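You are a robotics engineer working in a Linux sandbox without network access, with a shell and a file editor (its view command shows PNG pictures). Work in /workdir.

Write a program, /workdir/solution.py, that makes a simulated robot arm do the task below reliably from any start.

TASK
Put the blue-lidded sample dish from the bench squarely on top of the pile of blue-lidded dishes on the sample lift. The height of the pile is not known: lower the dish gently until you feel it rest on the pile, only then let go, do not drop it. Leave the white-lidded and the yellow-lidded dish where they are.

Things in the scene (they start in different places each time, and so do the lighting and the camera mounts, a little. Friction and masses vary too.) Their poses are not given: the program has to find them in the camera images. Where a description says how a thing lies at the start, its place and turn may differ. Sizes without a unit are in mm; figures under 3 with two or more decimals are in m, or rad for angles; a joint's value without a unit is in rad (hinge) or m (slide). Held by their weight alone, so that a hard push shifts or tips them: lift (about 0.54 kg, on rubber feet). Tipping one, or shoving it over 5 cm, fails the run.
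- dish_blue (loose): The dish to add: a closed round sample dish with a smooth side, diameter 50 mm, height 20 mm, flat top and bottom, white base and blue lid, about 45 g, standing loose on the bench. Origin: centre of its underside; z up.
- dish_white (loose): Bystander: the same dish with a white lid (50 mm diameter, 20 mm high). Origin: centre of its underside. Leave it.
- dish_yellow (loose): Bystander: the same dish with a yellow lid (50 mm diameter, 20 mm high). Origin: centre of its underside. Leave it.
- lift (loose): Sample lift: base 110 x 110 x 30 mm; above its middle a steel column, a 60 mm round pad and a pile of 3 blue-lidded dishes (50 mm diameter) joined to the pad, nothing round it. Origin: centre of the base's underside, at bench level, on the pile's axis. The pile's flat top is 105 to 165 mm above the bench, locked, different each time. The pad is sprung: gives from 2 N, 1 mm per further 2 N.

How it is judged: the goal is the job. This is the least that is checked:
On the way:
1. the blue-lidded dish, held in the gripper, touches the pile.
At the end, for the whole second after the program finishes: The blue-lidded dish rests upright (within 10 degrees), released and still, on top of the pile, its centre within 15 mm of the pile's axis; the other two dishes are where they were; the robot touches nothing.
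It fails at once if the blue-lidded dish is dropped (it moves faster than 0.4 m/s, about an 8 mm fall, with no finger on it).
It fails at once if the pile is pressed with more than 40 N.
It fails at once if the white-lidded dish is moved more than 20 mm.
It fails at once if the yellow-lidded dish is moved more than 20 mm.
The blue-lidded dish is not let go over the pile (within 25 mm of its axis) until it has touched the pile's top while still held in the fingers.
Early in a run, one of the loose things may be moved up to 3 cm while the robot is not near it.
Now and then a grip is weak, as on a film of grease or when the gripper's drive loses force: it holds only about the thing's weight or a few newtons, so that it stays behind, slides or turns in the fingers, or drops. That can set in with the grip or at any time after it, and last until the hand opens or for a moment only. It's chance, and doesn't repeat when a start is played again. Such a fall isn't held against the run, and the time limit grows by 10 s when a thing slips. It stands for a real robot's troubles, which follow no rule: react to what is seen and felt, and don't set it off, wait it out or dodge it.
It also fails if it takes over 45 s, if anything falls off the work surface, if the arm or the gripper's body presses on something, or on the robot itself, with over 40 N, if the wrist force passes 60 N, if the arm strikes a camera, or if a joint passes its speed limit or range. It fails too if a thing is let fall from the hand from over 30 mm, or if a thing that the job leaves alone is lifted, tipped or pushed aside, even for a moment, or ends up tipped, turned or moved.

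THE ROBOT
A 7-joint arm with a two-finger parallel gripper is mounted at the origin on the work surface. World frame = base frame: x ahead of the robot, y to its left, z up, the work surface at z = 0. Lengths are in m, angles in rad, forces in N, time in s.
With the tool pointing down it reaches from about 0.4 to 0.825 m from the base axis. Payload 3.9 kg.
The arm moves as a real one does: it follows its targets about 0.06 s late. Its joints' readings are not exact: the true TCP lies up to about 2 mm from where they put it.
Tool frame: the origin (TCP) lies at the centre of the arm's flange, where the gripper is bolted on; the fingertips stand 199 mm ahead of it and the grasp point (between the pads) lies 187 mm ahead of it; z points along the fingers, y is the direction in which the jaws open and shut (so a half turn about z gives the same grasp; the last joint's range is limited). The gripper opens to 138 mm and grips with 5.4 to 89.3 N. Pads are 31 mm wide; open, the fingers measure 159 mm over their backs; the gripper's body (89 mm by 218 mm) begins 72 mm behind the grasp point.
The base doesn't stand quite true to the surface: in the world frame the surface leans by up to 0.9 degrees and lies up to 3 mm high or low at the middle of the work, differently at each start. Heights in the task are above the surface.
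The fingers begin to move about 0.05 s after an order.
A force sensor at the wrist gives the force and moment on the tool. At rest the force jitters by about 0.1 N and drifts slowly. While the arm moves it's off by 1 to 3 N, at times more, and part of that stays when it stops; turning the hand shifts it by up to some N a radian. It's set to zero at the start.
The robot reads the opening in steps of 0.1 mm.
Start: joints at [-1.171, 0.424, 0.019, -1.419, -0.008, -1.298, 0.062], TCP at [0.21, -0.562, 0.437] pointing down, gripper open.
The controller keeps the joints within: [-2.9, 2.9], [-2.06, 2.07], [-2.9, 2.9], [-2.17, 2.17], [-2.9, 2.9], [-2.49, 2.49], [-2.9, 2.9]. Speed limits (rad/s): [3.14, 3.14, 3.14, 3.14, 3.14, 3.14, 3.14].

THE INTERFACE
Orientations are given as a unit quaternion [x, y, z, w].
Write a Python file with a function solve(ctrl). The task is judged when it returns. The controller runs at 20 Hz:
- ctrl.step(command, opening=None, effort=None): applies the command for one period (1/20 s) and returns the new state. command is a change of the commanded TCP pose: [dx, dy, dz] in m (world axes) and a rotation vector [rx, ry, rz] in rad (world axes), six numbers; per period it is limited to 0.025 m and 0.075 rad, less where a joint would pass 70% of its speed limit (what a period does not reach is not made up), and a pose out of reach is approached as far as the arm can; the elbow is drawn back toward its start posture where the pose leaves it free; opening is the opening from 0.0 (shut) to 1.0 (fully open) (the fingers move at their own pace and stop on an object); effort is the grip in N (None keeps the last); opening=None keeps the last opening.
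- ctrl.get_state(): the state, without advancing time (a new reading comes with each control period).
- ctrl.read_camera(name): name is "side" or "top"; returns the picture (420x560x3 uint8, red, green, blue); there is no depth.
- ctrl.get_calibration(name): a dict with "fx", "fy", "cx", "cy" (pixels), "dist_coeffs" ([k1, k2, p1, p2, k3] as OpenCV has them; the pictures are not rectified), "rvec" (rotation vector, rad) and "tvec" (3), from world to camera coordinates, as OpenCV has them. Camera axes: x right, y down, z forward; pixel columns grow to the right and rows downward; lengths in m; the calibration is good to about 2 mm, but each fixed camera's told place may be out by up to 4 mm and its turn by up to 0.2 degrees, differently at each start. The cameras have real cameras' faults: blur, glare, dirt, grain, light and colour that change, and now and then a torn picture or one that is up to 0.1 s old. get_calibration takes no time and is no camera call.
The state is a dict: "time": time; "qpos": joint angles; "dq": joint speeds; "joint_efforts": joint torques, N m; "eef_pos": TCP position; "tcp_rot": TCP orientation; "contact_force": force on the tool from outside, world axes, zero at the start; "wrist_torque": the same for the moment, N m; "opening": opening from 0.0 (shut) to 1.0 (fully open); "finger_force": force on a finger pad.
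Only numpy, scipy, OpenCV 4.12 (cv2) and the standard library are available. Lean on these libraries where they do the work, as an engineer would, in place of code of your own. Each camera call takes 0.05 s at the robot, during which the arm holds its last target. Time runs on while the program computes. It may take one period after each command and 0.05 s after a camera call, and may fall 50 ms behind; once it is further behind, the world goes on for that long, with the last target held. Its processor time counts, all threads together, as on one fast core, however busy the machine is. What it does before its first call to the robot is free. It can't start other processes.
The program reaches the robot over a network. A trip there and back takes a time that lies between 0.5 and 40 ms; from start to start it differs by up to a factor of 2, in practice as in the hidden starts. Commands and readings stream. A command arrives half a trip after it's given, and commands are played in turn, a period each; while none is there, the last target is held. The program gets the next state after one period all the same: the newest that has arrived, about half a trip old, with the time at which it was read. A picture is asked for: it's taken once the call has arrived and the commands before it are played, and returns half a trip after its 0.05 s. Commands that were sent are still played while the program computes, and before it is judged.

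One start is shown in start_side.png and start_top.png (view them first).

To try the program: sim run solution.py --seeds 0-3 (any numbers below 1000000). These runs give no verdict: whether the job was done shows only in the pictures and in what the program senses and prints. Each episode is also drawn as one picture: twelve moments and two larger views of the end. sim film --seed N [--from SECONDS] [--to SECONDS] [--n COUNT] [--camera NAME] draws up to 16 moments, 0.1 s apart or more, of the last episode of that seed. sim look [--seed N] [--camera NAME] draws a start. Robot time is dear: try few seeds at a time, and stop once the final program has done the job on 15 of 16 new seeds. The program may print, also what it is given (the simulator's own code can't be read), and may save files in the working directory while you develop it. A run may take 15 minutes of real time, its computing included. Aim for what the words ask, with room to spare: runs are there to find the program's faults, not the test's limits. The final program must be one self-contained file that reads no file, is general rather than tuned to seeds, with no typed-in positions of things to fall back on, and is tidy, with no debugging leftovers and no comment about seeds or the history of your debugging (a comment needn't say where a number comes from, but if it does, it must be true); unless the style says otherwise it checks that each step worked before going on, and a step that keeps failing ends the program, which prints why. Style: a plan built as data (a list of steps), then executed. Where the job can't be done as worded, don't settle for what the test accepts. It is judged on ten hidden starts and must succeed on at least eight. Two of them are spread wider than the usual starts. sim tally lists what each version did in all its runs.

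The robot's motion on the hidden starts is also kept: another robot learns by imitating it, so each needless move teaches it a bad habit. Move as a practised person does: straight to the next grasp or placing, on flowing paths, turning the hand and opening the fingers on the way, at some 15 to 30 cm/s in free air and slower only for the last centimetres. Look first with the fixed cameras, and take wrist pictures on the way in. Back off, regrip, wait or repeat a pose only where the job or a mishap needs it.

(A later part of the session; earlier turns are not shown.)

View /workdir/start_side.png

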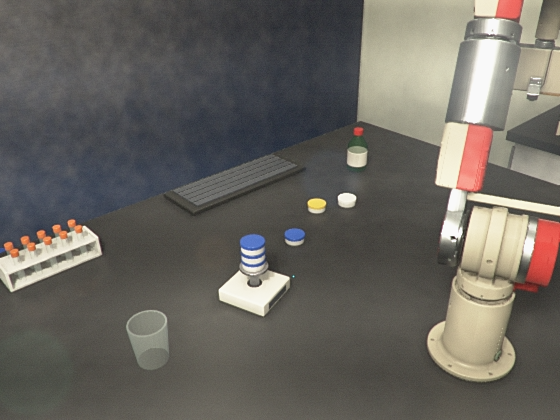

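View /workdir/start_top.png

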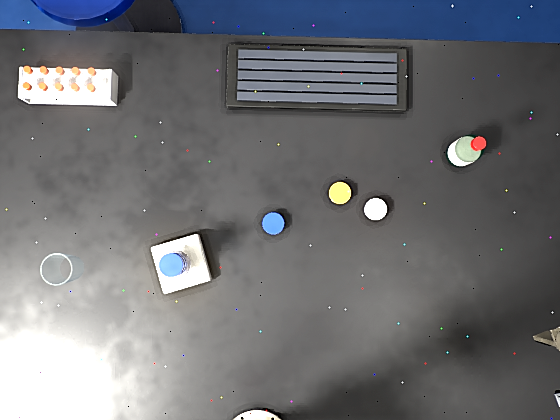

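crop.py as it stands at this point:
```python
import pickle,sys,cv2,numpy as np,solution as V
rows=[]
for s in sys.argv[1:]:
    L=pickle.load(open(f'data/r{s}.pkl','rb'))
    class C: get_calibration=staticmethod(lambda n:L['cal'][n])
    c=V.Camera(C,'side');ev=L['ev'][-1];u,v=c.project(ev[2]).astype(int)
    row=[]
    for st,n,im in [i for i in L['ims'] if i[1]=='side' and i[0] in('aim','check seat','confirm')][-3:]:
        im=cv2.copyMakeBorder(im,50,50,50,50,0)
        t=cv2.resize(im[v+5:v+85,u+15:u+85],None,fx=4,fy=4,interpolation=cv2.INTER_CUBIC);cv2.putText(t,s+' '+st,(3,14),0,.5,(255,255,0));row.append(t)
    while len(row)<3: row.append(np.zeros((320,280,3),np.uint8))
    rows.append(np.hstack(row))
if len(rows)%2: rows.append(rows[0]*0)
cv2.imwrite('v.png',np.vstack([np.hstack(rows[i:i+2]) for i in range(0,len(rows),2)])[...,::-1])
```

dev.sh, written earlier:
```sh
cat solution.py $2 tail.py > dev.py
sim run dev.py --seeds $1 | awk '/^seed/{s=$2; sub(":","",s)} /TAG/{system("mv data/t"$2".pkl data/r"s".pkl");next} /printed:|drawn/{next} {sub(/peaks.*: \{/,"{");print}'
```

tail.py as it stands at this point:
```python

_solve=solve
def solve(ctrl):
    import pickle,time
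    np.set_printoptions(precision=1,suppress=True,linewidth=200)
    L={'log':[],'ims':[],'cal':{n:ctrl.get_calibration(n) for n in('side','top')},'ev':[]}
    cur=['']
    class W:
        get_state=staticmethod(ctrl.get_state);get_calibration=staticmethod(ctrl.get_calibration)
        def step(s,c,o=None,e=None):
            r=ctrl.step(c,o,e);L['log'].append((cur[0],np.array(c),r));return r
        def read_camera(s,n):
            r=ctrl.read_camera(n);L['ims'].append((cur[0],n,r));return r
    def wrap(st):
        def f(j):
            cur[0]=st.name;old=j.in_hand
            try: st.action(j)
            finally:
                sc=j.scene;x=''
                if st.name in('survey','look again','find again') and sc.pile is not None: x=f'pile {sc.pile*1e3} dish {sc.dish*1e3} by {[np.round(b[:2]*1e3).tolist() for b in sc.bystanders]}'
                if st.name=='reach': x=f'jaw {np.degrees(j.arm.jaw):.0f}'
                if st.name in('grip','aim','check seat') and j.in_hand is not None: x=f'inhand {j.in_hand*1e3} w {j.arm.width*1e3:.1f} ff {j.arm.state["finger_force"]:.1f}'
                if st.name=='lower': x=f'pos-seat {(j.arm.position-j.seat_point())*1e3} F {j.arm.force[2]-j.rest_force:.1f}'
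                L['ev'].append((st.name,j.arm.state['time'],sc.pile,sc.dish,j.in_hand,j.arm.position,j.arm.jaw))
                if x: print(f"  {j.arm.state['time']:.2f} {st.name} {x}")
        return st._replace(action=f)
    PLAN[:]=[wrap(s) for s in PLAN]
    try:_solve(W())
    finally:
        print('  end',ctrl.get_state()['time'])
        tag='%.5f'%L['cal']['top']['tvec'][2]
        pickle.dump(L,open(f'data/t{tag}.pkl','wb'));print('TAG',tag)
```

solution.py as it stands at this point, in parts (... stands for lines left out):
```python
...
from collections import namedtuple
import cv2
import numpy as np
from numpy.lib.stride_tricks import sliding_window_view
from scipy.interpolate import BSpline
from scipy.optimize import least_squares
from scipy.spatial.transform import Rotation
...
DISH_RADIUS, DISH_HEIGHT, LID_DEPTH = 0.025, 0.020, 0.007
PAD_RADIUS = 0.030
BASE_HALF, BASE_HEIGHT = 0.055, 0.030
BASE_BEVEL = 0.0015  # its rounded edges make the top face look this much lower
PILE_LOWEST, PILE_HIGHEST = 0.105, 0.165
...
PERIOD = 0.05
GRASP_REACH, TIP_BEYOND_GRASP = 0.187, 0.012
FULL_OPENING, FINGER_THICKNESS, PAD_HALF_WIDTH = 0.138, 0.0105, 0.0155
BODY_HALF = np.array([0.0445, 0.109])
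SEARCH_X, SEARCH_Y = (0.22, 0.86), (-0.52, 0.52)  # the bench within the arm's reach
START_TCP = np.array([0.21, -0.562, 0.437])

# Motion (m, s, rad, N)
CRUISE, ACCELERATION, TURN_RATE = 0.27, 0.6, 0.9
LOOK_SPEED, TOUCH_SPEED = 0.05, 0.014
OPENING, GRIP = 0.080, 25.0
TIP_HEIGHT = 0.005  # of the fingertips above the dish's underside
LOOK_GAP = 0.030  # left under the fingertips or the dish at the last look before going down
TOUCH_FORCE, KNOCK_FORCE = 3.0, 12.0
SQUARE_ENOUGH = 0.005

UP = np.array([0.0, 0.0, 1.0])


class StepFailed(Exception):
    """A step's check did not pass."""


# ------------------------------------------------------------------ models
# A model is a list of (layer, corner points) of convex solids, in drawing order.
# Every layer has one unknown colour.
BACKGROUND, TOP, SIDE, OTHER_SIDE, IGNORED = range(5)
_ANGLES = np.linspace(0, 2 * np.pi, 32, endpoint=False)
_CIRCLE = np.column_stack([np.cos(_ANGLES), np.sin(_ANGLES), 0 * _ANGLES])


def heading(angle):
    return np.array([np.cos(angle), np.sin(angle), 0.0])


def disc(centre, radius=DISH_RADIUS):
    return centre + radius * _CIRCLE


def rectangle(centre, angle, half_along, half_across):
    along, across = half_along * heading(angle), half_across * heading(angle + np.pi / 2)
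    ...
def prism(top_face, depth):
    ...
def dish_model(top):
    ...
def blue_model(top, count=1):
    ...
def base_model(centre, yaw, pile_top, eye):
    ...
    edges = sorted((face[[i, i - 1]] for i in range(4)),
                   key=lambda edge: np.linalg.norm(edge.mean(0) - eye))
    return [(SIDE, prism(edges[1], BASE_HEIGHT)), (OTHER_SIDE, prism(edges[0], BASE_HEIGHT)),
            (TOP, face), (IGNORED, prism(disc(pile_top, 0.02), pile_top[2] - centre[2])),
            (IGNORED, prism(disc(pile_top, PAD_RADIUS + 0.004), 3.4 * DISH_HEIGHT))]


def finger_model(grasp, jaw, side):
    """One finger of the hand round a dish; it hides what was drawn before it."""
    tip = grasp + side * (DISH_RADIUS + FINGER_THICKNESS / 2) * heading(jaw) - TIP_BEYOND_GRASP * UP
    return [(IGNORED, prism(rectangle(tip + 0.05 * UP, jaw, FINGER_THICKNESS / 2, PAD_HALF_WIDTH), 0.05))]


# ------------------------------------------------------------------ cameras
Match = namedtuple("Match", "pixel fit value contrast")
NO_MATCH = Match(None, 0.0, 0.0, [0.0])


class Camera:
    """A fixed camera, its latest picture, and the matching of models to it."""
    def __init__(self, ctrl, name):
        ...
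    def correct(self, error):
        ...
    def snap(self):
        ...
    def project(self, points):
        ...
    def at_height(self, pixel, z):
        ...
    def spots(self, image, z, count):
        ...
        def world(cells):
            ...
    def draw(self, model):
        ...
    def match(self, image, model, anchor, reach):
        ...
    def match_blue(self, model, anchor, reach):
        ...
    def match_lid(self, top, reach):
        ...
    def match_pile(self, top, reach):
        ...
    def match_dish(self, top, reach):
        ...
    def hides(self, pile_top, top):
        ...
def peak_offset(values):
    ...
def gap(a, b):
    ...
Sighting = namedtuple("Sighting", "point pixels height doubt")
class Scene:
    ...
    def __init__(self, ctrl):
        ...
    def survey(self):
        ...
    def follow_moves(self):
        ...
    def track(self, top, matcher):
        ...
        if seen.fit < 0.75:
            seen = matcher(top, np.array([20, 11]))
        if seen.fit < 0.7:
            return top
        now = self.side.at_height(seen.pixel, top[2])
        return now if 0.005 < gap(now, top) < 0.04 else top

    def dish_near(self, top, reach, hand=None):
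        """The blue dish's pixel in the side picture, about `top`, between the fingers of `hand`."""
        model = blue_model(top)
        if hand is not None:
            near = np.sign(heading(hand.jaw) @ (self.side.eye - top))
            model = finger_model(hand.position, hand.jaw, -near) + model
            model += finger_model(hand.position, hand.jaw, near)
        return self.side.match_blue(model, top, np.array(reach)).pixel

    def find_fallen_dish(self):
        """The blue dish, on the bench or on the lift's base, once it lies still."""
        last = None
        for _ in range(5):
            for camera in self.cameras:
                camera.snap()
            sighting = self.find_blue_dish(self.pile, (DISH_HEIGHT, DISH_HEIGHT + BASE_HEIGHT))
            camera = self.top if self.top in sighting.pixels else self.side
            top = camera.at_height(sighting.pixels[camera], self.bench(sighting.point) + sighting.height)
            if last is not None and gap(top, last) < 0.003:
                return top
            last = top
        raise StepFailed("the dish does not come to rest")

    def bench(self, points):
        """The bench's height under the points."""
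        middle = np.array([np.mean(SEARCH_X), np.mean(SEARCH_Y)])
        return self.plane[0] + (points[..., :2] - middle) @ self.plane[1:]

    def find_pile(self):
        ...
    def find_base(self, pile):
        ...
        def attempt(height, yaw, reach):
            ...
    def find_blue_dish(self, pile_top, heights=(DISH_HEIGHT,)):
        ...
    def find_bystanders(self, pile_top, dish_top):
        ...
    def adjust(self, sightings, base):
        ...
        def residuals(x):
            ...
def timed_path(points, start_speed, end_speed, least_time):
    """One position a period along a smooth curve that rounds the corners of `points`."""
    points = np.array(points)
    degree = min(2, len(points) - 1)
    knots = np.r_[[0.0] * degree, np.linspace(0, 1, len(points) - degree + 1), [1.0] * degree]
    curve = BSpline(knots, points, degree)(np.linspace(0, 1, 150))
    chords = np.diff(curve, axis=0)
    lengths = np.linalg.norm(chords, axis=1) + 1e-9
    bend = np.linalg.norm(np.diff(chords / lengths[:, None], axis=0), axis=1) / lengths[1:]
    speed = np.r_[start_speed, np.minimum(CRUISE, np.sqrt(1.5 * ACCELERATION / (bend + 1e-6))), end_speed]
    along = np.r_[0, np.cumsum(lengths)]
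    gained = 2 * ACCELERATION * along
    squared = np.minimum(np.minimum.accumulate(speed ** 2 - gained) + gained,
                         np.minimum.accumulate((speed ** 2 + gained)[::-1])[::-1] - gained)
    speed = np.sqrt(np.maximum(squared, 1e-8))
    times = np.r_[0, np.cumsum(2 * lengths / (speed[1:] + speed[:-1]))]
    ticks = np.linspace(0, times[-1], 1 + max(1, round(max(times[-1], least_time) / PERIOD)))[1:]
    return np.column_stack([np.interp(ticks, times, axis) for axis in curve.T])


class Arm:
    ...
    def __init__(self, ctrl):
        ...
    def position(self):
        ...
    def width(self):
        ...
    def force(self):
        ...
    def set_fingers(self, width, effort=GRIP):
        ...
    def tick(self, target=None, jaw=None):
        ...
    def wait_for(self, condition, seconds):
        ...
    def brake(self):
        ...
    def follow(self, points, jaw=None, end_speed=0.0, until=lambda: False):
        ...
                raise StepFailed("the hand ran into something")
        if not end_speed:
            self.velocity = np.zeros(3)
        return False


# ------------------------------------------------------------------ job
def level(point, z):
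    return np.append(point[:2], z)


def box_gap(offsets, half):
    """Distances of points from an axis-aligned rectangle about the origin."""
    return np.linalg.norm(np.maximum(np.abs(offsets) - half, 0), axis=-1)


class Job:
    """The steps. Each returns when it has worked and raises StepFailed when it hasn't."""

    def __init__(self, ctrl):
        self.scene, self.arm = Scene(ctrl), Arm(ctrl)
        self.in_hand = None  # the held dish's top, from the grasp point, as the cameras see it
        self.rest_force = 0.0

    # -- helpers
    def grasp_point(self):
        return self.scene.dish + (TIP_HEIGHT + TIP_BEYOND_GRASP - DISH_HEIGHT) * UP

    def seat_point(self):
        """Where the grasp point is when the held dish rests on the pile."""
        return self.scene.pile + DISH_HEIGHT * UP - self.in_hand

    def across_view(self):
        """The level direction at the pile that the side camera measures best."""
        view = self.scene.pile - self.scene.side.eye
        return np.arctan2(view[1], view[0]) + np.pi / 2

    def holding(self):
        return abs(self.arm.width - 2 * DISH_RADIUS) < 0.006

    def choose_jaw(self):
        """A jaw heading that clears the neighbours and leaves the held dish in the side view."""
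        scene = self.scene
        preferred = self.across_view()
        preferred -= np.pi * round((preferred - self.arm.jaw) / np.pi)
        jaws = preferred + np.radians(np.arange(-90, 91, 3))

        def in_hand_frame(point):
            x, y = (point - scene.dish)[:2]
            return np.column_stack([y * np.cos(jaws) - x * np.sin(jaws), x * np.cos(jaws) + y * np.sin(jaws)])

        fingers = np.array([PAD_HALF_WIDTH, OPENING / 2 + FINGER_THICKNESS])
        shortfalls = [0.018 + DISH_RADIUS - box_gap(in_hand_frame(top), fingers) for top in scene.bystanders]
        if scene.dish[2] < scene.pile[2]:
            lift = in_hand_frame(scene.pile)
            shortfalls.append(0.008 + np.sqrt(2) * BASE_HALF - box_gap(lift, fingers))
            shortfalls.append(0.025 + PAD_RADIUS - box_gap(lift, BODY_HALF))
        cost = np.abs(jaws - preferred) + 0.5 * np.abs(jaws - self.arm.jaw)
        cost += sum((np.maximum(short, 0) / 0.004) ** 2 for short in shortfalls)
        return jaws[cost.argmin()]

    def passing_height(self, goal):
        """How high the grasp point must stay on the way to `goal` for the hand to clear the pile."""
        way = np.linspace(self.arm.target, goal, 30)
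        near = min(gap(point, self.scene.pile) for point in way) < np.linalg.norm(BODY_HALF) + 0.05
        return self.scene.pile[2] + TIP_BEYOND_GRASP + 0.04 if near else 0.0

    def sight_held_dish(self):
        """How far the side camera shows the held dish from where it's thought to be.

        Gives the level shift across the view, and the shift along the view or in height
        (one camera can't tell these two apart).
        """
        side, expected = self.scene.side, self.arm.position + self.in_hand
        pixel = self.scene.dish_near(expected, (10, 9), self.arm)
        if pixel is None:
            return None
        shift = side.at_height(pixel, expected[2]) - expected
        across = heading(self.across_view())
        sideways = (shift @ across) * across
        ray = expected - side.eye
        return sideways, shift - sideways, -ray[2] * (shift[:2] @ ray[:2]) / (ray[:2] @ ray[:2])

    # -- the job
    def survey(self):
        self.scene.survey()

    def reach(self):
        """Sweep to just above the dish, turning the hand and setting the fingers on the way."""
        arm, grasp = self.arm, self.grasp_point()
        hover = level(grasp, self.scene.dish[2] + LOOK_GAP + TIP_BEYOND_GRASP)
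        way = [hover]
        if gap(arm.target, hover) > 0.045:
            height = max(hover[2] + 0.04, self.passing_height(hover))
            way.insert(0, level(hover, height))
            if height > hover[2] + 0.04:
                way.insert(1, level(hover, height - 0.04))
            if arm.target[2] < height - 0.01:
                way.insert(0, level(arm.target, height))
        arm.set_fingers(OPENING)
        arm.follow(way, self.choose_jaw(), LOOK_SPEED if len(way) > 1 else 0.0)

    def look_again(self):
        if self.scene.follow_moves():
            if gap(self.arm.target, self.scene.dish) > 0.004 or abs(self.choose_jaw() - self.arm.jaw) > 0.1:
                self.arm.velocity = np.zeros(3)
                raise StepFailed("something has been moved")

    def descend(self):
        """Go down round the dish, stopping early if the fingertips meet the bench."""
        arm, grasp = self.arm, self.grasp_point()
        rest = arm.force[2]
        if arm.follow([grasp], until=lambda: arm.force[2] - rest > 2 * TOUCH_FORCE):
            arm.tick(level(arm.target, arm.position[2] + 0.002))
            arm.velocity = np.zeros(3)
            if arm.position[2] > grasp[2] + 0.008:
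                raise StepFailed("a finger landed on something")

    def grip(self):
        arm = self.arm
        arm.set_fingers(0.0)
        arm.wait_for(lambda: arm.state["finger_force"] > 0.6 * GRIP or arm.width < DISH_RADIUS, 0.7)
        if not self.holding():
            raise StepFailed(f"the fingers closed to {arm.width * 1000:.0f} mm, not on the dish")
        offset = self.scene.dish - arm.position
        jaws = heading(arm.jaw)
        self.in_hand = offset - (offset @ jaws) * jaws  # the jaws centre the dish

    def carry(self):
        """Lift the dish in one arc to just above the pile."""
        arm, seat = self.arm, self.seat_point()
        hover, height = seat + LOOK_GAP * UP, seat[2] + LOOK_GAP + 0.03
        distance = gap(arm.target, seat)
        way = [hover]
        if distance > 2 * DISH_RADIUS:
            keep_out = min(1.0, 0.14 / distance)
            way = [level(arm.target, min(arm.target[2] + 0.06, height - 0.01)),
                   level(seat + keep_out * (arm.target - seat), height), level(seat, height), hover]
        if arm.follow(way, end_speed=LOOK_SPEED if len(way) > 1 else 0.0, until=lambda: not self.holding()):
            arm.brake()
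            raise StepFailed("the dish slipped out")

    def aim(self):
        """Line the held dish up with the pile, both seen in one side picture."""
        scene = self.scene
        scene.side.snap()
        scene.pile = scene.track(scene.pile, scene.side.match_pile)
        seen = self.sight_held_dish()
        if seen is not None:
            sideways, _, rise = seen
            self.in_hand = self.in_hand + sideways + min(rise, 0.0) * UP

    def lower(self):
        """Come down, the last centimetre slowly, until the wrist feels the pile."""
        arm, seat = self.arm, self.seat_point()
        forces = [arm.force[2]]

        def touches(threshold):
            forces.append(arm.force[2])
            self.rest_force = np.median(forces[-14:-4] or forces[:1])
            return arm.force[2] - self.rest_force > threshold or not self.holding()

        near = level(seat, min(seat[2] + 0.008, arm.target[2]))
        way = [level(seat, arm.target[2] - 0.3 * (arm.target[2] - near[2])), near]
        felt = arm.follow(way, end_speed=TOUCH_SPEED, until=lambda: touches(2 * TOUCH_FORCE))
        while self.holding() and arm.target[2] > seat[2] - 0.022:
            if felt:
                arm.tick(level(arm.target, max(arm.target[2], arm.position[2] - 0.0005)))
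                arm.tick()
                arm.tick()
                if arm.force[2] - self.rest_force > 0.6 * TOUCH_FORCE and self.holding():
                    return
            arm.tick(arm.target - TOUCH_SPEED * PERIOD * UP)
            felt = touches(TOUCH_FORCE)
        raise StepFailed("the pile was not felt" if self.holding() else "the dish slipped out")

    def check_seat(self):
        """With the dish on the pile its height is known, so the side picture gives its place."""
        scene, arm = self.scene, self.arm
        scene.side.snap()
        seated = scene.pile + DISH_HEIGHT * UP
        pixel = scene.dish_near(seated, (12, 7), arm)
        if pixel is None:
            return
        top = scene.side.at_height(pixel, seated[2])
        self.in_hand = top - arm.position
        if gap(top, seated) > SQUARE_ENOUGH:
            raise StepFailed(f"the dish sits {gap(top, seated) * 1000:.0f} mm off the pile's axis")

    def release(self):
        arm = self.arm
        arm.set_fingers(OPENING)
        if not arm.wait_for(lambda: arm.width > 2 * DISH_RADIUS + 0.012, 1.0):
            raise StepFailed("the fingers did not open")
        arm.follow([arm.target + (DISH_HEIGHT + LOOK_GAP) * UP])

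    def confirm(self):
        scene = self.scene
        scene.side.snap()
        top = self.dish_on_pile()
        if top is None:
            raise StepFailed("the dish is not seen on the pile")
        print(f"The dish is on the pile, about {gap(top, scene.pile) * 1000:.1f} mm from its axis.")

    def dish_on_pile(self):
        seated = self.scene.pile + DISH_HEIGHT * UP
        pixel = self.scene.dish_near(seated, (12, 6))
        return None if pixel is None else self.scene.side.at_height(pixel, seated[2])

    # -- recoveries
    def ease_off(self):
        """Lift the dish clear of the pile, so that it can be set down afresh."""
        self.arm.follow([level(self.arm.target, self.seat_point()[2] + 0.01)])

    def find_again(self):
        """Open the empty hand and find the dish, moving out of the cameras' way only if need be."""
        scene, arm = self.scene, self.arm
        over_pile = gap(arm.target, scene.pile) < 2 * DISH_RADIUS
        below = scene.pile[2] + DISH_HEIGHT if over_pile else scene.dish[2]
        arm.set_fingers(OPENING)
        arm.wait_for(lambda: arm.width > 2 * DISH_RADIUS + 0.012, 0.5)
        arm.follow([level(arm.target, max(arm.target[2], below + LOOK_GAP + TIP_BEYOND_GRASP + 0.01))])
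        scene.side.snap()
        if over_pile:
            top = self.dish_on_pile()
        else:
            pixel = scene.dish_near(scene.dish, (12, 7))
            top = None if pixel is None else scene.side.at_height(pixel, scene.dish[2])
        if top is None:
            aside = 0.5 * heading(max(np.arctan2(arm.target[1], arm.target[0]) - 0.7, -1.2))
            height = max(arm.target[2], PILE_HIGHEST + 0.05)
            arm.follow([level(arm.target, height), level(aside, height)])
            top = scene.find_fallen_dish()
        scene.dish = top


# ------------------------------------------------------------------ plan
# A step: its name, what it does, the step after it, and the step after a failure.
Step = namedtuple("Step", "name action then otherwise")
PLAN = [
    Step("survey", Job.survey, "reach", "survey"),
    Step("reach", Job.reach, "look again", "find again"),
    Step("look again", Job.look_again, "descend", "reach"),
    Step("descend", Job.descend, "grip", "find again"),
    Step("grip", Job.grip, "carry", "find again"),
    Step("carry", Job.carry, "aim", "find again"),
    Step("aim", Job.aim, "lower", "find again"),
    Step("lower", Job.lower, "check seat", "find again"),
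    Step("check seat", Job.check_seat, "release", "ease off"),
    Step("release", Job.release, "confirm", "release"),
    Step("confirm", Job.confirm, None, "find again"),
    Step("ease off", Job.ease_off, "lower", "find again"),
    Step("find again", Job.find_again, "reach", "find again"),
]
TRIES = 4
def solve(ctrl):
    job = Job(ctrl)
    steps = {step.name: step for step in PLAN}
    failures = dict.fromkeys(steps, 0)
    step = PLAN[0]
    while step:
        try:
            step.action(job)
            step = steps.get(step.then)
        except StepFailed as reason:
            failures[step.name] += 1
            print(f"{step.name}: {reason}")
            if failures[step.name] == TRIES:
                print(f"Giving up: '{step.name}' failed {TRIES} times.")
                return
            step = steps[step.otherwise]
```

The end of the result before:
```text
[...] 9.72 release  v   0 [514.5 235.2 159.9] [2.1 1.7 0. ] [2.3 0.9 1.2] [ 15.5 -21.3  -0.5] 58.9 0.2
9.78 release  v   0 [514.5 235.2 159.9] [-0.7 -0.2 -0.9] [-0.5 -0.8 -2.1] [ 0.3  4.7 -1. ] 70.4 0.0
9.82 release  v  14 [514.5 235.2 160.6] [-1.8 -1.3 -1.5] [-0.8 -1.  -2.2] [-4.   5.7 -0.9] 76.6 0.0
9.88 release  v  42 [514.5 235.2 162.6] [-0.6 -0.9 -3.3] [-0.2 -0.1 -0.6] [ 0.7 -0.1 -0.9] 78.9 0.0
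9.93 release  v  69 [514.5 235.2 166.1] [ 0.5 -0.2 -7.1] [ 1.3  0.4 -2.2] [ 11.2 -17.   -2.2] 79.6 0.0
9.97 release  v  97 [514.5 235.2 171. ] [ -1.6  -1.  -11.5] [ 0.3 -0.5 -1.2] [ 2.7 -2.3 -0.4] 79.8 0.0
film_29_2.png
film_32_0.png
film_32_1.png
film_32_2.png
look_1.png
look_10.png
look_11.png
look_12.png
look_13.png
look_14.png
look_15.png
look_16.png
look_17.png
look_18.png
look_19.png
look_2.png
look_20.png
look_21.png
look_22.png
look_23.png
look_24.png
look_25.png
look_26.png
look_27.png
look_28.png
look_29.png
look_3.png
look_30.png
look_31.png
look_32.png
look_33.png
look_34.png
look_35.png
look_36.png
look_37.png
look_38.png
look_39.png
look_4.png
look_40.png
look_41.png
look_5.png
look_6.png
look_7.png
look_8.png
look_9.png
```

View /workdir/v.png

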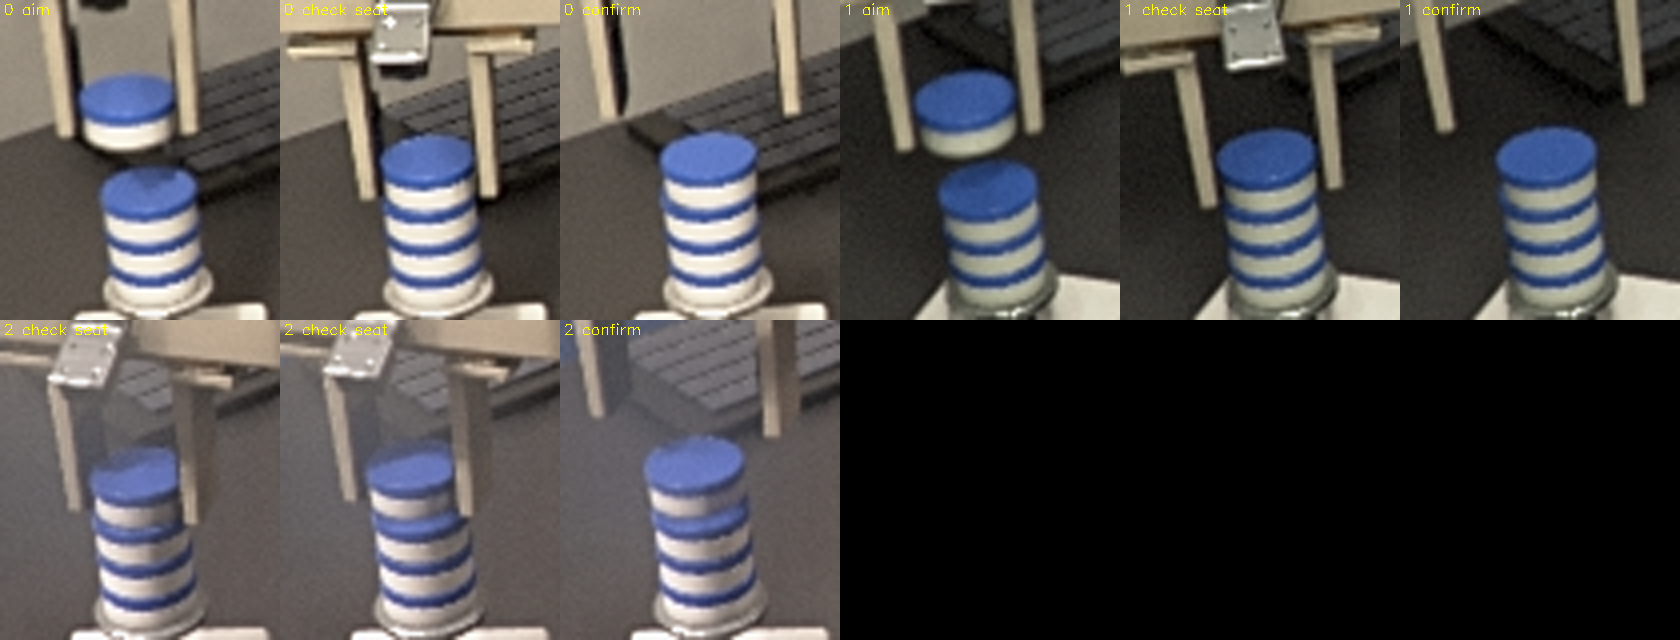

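```bash
cd /workdir; python3 - <<'E'
s=open('solution.py').read()
def rep(a,b):
    global s
    assert a in s,a
    s=s.replace(a,b)
def between(a,b,new):
    global s
    i=s.index(a);j=s.index(b,i);s=s[:i]+new+s[j:]
rep('''    """A step's check did not pass."""
''','''    """A step's check did not pass."""


class DishLost(StepFailed):
    """The dish is not where the step needs it, so it has to be found again."""
''')
rep("LOOK_SPEED, TOUCH_SPEED = 0.05, 0.014\n","LOOK_SPEED, TOUCH_SPEED = 0.06, 0.014\nEASING = 3.5  # speed allowed per metre still to go, so that the arm arrives without overshoot\n")
rep("LOOK_GAP = 0.030  # left under the fingertips or the dish at the last look before going down\nTOUCH_FORCE, KNOCK_FORCE = 3.0, 12.0\nSQUARE_ENOUGH = 0.005",
"LOOK_GAP = 0.030  # between the fingertips and a lid, for the side camera to see it\nSLOW_GAP, OVERTRAVEL = 0.008, 0.015  # the feeling descent, above and below the pile's top as seen\nTOUCH_FORCE, BUMP_FORCE, KNOCK_FORCE = 2.2, 6.0, 14.0\nSQUARE_ENOUGH = 0.006")
rep('''    gained = 2 *''','''    speed[1:-1] = np.minimum(speed, max(end_speed, TOUCH_SPEED) + EASING * (along[-1] - along))[1:-1]
    gained = 2 *''')
between("def finger_model","# ------------------------------------------------------------------ cameras",'''def lid_front_model(top, eye):
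    """A blue lid without the far part of its top face, which mirrors the hand above it."""
    away = level(top - eye, 0.0)
    return blue_model(top) + [(IGNORED, disc(top + 0.018 * away / np.linalg.norm(away), 0.026))]


def lower_pile_model(top):
    """The pile's two lower lids, which a dish on top doesn't hide."""
    return blue_model(top, 3)[:4] + [(IGNORED, prism(disc(top + 0.01 * UP, 0.026), 0.021))]


def finger_model(grasp, jaw, side):
    """One finger of the hand round a dish; it hides what was drawn before it."""
    tip = grasp + side * (DISH_RADIUS + FINGER_THICKNESS / 2) * heading(jaw) - TIP_BEYOND_GRASP * UP
    return [(IGNORED, prism(rectangle(tip + 0.05 * UP, jaw, FINGER_THICKNESS / 2, PAD_HALF_WIDTH), 0.05))]


''')
rep('''def level(point, z):
    return np.append(point[:2], z)


''','')
rep('''def disc(centre''','''def level(point, z):
    return np.append(point[:2], z)


def disc(centre''')
between("    def dish_near","    def find_fallen_dish",'''    def dish_near(self, top, reach, hand=None):
        """Where the side picture shows the blue dish, taken to be at the height of `top`.

        None if it's not within `reach` pixels. The fingers of `hand` may hide part of it.
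        """
        side = self.side
        model = blue_model(top)
        if hand is not None:
            near = np.sign(heading(hand.jaw) @ (side.eye - top))
            model = lid_front_model(top, side.eye) + finger_model(hand.position, hand.jaw, near)
        seen = side.match_blue(model, top, np.array(reach))
        return side.at_height(seen.pixel, top[2]) if seen.fit else None

    def dish_on_pile(self, hand=None):
        """The top of the dish on the pile, or None. Allows for the pile being pressed down."""
        side = self.side
        top = self.dish_near(self.pile + DISH_HEIGHT * UP, (14, 6), hand)
        pile = side.match_blue(lower_pile_model(self.pile), self.pile, 3)
        if top is not None and pile.fit:
            top -= side.at_height(pile.pixel, self.pile[2]) - self.pile
        return top

''')
between("    def sight_held_dish","    # -- the job",'''    def require_hold(self):
        if not self.holding():
            self.arm.brake()
            raise DishLost("the dish is not in the fingers")

''')
rep("        self.rest_force = 0.0\n","        self.felt = False  # whether the last descent ended on the pile's push\n        self.reseats = 0\n")
rep("arm.force[2] - rest > 2 * TOUCH_FORCE","arm.force[2] - rest > BUMP_FORCE")
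between("    def grip(self)","    def release(self)",'''    def grip(self):
        arm = self.arm

        def firm():
            return arm.state["finger_force"] > 0.6 * GRIP

        arm.set_fingers(0.0)
        arm.wait_for(lambda: firm() or arm.width < DISH_RADIUS, 0.6)
        self.require_hold()
        if not firm():
            raise StepFailed("the grip is weak")

    def sight_grip(self):
        """Note where the dish sits in the hand, as the camera that also sees the pile shows it."""
        scene, arm = self.scene, self.arm
        jaws = heading(arm.jaw)
        top = scene.dish - ((scene.dish - arm.position) @ jaws) * jaws  # the jaws centre the dish
        scene.side.snap()
        scene.pile = scene.track(scene.pile, scene.side.match_pile)
        seen = None if scene.side.hides(scene.pile, top) else scene.dish_near(top, (5, 4), arm)
        if seen is not None:
            across = heading(self.across_view(top))
            top += ((seen - top) @ across) * (jaws @ across) * jaws
        self.in_hand = top - arm.position

    def carry(self):
        """Take the dish in one arc to just above the pile."""
        arm, seat = self.arm, self.seat_point()
        height, distance = seat[2] + 0.06, gap(arm.target, seat)
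        if distance > 2 * DISH_RADIUS:
            keep_out = min(1.0, 0.14 / distance)  # be above the pile before the hand's body is near it
            way = [level(arm.target, min(arm.target[2] + 0.06, height - 0.01)),
                   level(seat + keep_out * (arm.target - seat), height),
                   level(seat, height), level(seat, height - 0.03)]
        else:
            height = max(arm.target[2], seat[2] + 2 * SLOW_GAP)
            way = [level(arm.target, height), level(seat, height)]
        forces = []

        def interrupted():
            forces.append(arm.force[2])
            return not self.holding() or forces[-1] - np.median(forces[-12:]) > BUMP_FORCE

        cut_short = arm.follow(way + [seat + SLOW_GAP * UP], end_speed=TOUCH_SPEED, until=interrupted)
        self.require_hold()
        self.free_forces = forces[-10:]
        if cut_short and gap(arm.position, seat) > DISH_RADIUS / 2:
            raise StepFailed("the dish bumped into something")

    def lower(self):
        """Creep down until the wrist feels the pile push back, and keeps feeling it at rest."""
        arm, forces = self.arm, self.free_forces
        lowest = self.seat_point()[2] - OVERTRAVEL
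        self.felt = False
        while not self.felt and arm.target[2] > lowest:
            rest = np.median(forces[-20:-2] or forces)
            if arm.force[2] - rest > TOUCH_FORCE:
                arm.tick()
                arm.tick()
                self.felt = arm.force[2] - rest > 0.75 * TOUCH_FORCE
            if not self.felt:
                forces.append(arm.force[2])
                arm.tick(arm.target - TOUCH_SPEED * PERIOD * UP)
            self.require_hold()
        arm.velocity = np.zeros(3)

    def check_seat(self):
        """Look before letting go: with the dish on the pile, the side picture gives its place."""
        scene, arm = self.scene, self.arm
        scene.side.snap()
        top = scene.dish_on_pile(arm)
        miss = None if top is None else gap(top, scene.pile)
        if not self.felt:
            # In a weak grip the pile pushes the dish up the fingers with next to no force.
            if miss is None or miss > 2 * SQUARE_ENOUGH:
                raise StepFailed("the pile was not felt")
        elif miss is not None and miss > SQUARE_ENOUGH * (2 if self.reseats else 1):
            self.reseats += 1
            self.in_hand = top - arm.position
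            raise StepFailed(f"the dish sits {miss * 1000:.0f} mm off the pile's axis")

''')
rep('''    def across_view(self):
        """The level direction at the pile that the side camera measures best."""
        view = self.scene.pile - self.scene.side.eye''','''    def across_view(self, point):
        """The heading at `point` along which the side camera measures best."""
        view = point - self.scene.side.eye''')
rep("preferred = self.across_view()","preferred = self.across_view((scene.dish + scene.pile) / 2)")
rep("        self.reseats = 0\n","        self.free_forces = []  # the latest upward forces with the dish in the air\n        self.reseats = 0\n")
between("    def confirm(self)","    def find_again",'''    def confirm(self):
        scene = self.scene
        scene.side.snap()
        top = scene.dish_on_pile()
        if top is None:
            raise DishLost("the dish is not seen on the pile")
        print(f"The dish is on the pile, about {gap(top, scene.pile) * 1000:.1f} mm from its axis.")

    # -- recoveries
    def loosen(self):
        self.arm.set_fingers(OPENING)
        if not self.arm.wait_for(lambda: self.arm.width > 2 * DISH_RADIUS + 0.012, 1.0):
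            raise StepFailed("the fingers did not open")

    def ease_off(self):
        """Lift the dish clear and see where the pile is, so that it can be set down afresh."""
        scene, arm = self.scene, self.arm
        arm.follow([level(arm.target, max(arm.target[2], self.seat_point()[2]) + LOOK_GAP)])
        self.require_hold()
        scene.side.snap()
        scene.pile = scene.track(scene.pile, scene.side.match_pile)

''')
between("    def release(self)","    def confirm",'''    def release(self):
        self.loosen()
        self.arm.follow([level(self.arm.target, self.scene.pile[2] + DISH_HEIGHT + LOOK_GAP + TIP_BEYOND_GRASP)])

''')
rep('''        arm.set_fingers(OPENING)
        arm.wait_for(lambda: arm.width > 2 * DISH_RADIUS + 0.012, 0.5)
''','''        self.loosen()
''')
rep('''        if over_pile:
            top = self.dish_on_pile()
        else:
            pixel = scene.dish_near(scene.dish, (12, 7))
            top = None if pixel is None else scene.side.at_height(pixel, scene.dish[2])
''','''        top = scene.dish_on_pile() if over_pile else scene.dish_near(scene.dish, (12, 7))
''')
between('    Step("grip"','    Step("find again"','''    Step("grip", Job.grip, "sight grip", "loosen"),
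    Step("sight grip", Job.sight_grip, "carry", "sight grip"),
    Step("carry", Job.carry, "lower", "ease off"),
    Step("lower", Job.lower, "check seat", "ease off"),
    Step("check seat", Job.check_seat, "release", "ease off"),
    Step("release", Job.release, "confirm", "release"),
    Step("confirm", Job.confirm, None, "find again"),
    Step("loosen", Job.loosen, "grip", "loosen"),
    Step("ease off", Job.ease_off, "carry", "ease off"),
''')
rep("step = steps[step.otherwise]",'step = steps["find again" if isinstance(reason, DishLost) else step.otherwise]')
rep("and the step after a failure.",'and the step after a failure.\n# Whichever step loses the dish is followed by "find again".')
open('solution.py','w').write(s)
t=open('tail.py').read()
t=t.replace("('grip','aim','check seat') and j.in_hand is not None: x=f'inhand {j.in_hand*1e3} w","('sight grip',) and j.in_hand is not None: x=f'inhand {j.in_hand*1e3} w")
t=t.replace("F {j.arm.force[2]-j.rest_force:.1f}'","F {j.arm.force[2]-np.median(j.free_forces):.1f} felt {j.felt}'\n                if st.name=='check seat':\n                    q=sc.dish_on_pile(j.arm);x=str(None if q is None else (q-sc.pile)[:2]*1e3)\n                if st.name=='confirm':\n                    q=sc.dish_on_pile();x=str(None if q is None else (q-sc.pile)[:2]*1e3)\n                    if globals().get('TRUTH'):\n                        cur[0]='truth';a=j.arm;a.follow([a.target+.02*UP,level(a.target*.9-[0,.28,0],a.target[2]+.03)]);sc.top.snap();z=sc.pile+.02*UP;m=sc.top.match_lid(z,9)\n                        if m.fit: x+=f' TOP {(sc.top.at_height(m.pixel,z[2])-z)[:2]*1e3}'")
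t=t.replace("if st.name in('survey','look again','find again') and sc.pile is not None: x=","if (st.name in('survey','find again') and sc.pile is not None) or (st.name in('look again','sight grip','ease off') and (gap(sc.pile,L['ev'][-1][2])+gap(sc.dish,L['ev'][-1][3])>0)): x=")
t=t.replace("is not None: x=f'inhand","is not None: x+=f' inhand")
open('tail.py','w').write(t)
E
echo "TRUTH=1" > truth.py; sed -i "s/in('aim',/in('sight grip0',/" crop.py
sh dev.sh 10-15 truth.py; python3 crop.py 10 11 12 13 14 15
```

View /workdir/v.png

```text
seed 10: ran (12.08 s, 0.09 s of it while the program computed)
  {'wrist_N': 3.79, 'joint_speed': 0.17}
      0.00 survey pile [596.9 158.2 116.3] dish [ 633.2 -135.9   18.3] by [[571.0, -6.0], [546.0, -314.0]]
      3.03 reach jaw -129
      4.12 sight grip pile [583.1 168.6 116.3] dish [ 633.2 -135.9   18.3] by [[571.0, -6.0], [546.0, -314.0]] inhand [1.7 1.2 2.9] w 49.6 ff 25.0
      7.49 lower pos-seat [ 0.2 -0.  -0.9] F 4.4 felt True
      7.49 check seat [ 3.6 -2.6]
    The dish is on the pile, about 2.9 mm from its axis.
      10.69 confirm [ 2.3 -1.8] TOP [-0.  -1.1]
      end 10.775
seed 11: ran (13.58 s)
  {'wrist_N': 3.55, 'joint_speed': 0.22}
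      0.00 survey pile [570.9 112.5 153.3] dish [574.2 -87.6  20.1] by [[556.0, -174.0], [479.0, -242.0]]
      2.90 reach jaw -141
      2.90 look again pile [570.9 112.5 153.3] dish [ 579.3 -108.7   20.1] by [[556.0, -174.0], [479.0, -242.0]]
    look again: something has been moved
      3.79 reach jaw -168
      4.97 sight grip  inhand [0.3 0.2 2.7] w 49.6 ff 25.0
      8.86 lower pos-seat [ 0.8  0.  -9.5] F 4.2 felt True
      8.86 check seat [1.  0.2]
    The dish is on the pile, about 1.7 mm from its axis.
      12.18 confirm [-1.7 -0. ]
      end 12.2667
seed 12: ran (15.17 s, 0.18 s of it while the program computed)
  {'wrist_N': 3.85, 'joint_speed': 0.18}
      0.00 survey pile [593.4 244.8 157.8] dish [ 406.7 -177.3   20.3] by [[453.0, -51.0], [611.0, -127.0]]
      2.52 reach jaw -131
      3.61 sight grip  inhand [4.2 3.7 3.1] w 49.6 ff 25.0
    carry: the dish is not in the fingers
      4.93 find again pile [593.4 244.8 157.8] dish [ 406.2 -169.4   20.3] by [[453.0, -51.0], [611.0, -127.0]]
      5.51 reach jaw -130
      6.68 sight grip  inhand [3.4 3.8 2.8] w 49.6 ff 25.0
      10.51 lower pos-seat [ 0.4 -0.5  0. ] F 3.9 felt True
      10.51 check seat [2.7 1.2]
    The dish is on the pile, about 1.4 mm from its axis.
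      13.78 confirm [ 1.4 -0. ] TOP [-0.5 -1.2]
      end 13.8583
seed 13: ran (13.07 s, 0.23 s of it while the program computed)
  {'wrist_N': 4.22, 'joint_speed': 0.17}
      0.00 survey pile [604.1 363.9 155.9] dish [ 529.5 -152.3   18.9] by [[451.0, -16.0], [625.0, -126.0]]
      2.89 reach jaw -125
      3.98 sight grip pile [619.6 343.2 155.9] dish [ 529.5 -152.3   18.9] by [[451.0, -16.0], [625.0, -126.0]] inhand [1.6 1.3 3. ] w 49.7 ff 25.1
      8.28 lower pos-seat [ 0.2 -0.  -3.4] F 3.8 felt True
      8.28 check seat [-3.4  3.1]
    The dish is on the pile, about 6.2 mm from its axis.
      11.67 confirm [-5.7  2.5] TOP [0.7 0.7]
      end 11.7583
seed 14: ran (11.58 s, 0.12 s of it while the program computed)
  {'wrist_N': 4.58, 'joint_speed': 0.19}
      0.00 survey pile [491.5  71.4 161.4] dish [ 410.8 -228.1   20.3] by [[521.0, -248.0], [581.0, -23.0]]
      2.31 reach jaw -136
      3.39 sight grip  inhand [1.7 0.8 3. ] w 49.6 ff 25.0
      6.92 lower pos-seat [ 0.8 -3.1 -1.5] F 4.2 felt True
      6.92 check seat [-3.2 -0.2]
    The dish is on the pile, about 2.0 mm from its axis.
      10.19 confirm [-1.8 -0.8] TOP [-13.3   1.3]
      end 10.275
seed 15: ran (12.72 s, 0.13 s of it while the program computed)
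  {'wrist_N': 4.3, 'joint_speed': 0.17}
      0.00 survey pile [577.2 184.8 139.5] dish [584.9 -69.7  18.7] by [[516.0, -33.0], [523.0, -284.0]]
      3.14 reach jaw -127
      3.14 look again pile [577.2 184.8 139.5] dish [571.7 -92.9  18.7] by [[516.0, -33.0], [523.0, -284.0]]
    look again: something has been moved
      3.89 reach jaw -127
      5.08 sight grip  inhand [0.8 0.3 3. ] w 49.6 ff 25.1
      8.07 lower pos-seat [ 0.5 -0.2  5. ] F 4.4 felt True
      8.07 check seat [ 3.9 -2.1]
    The dish is on the pile, about 0.7 mm from its axis.
      11.31 confirm [ 0.7 -0.3] TOP [ 1.3 -0. ]
      end 11.4
6 run
```

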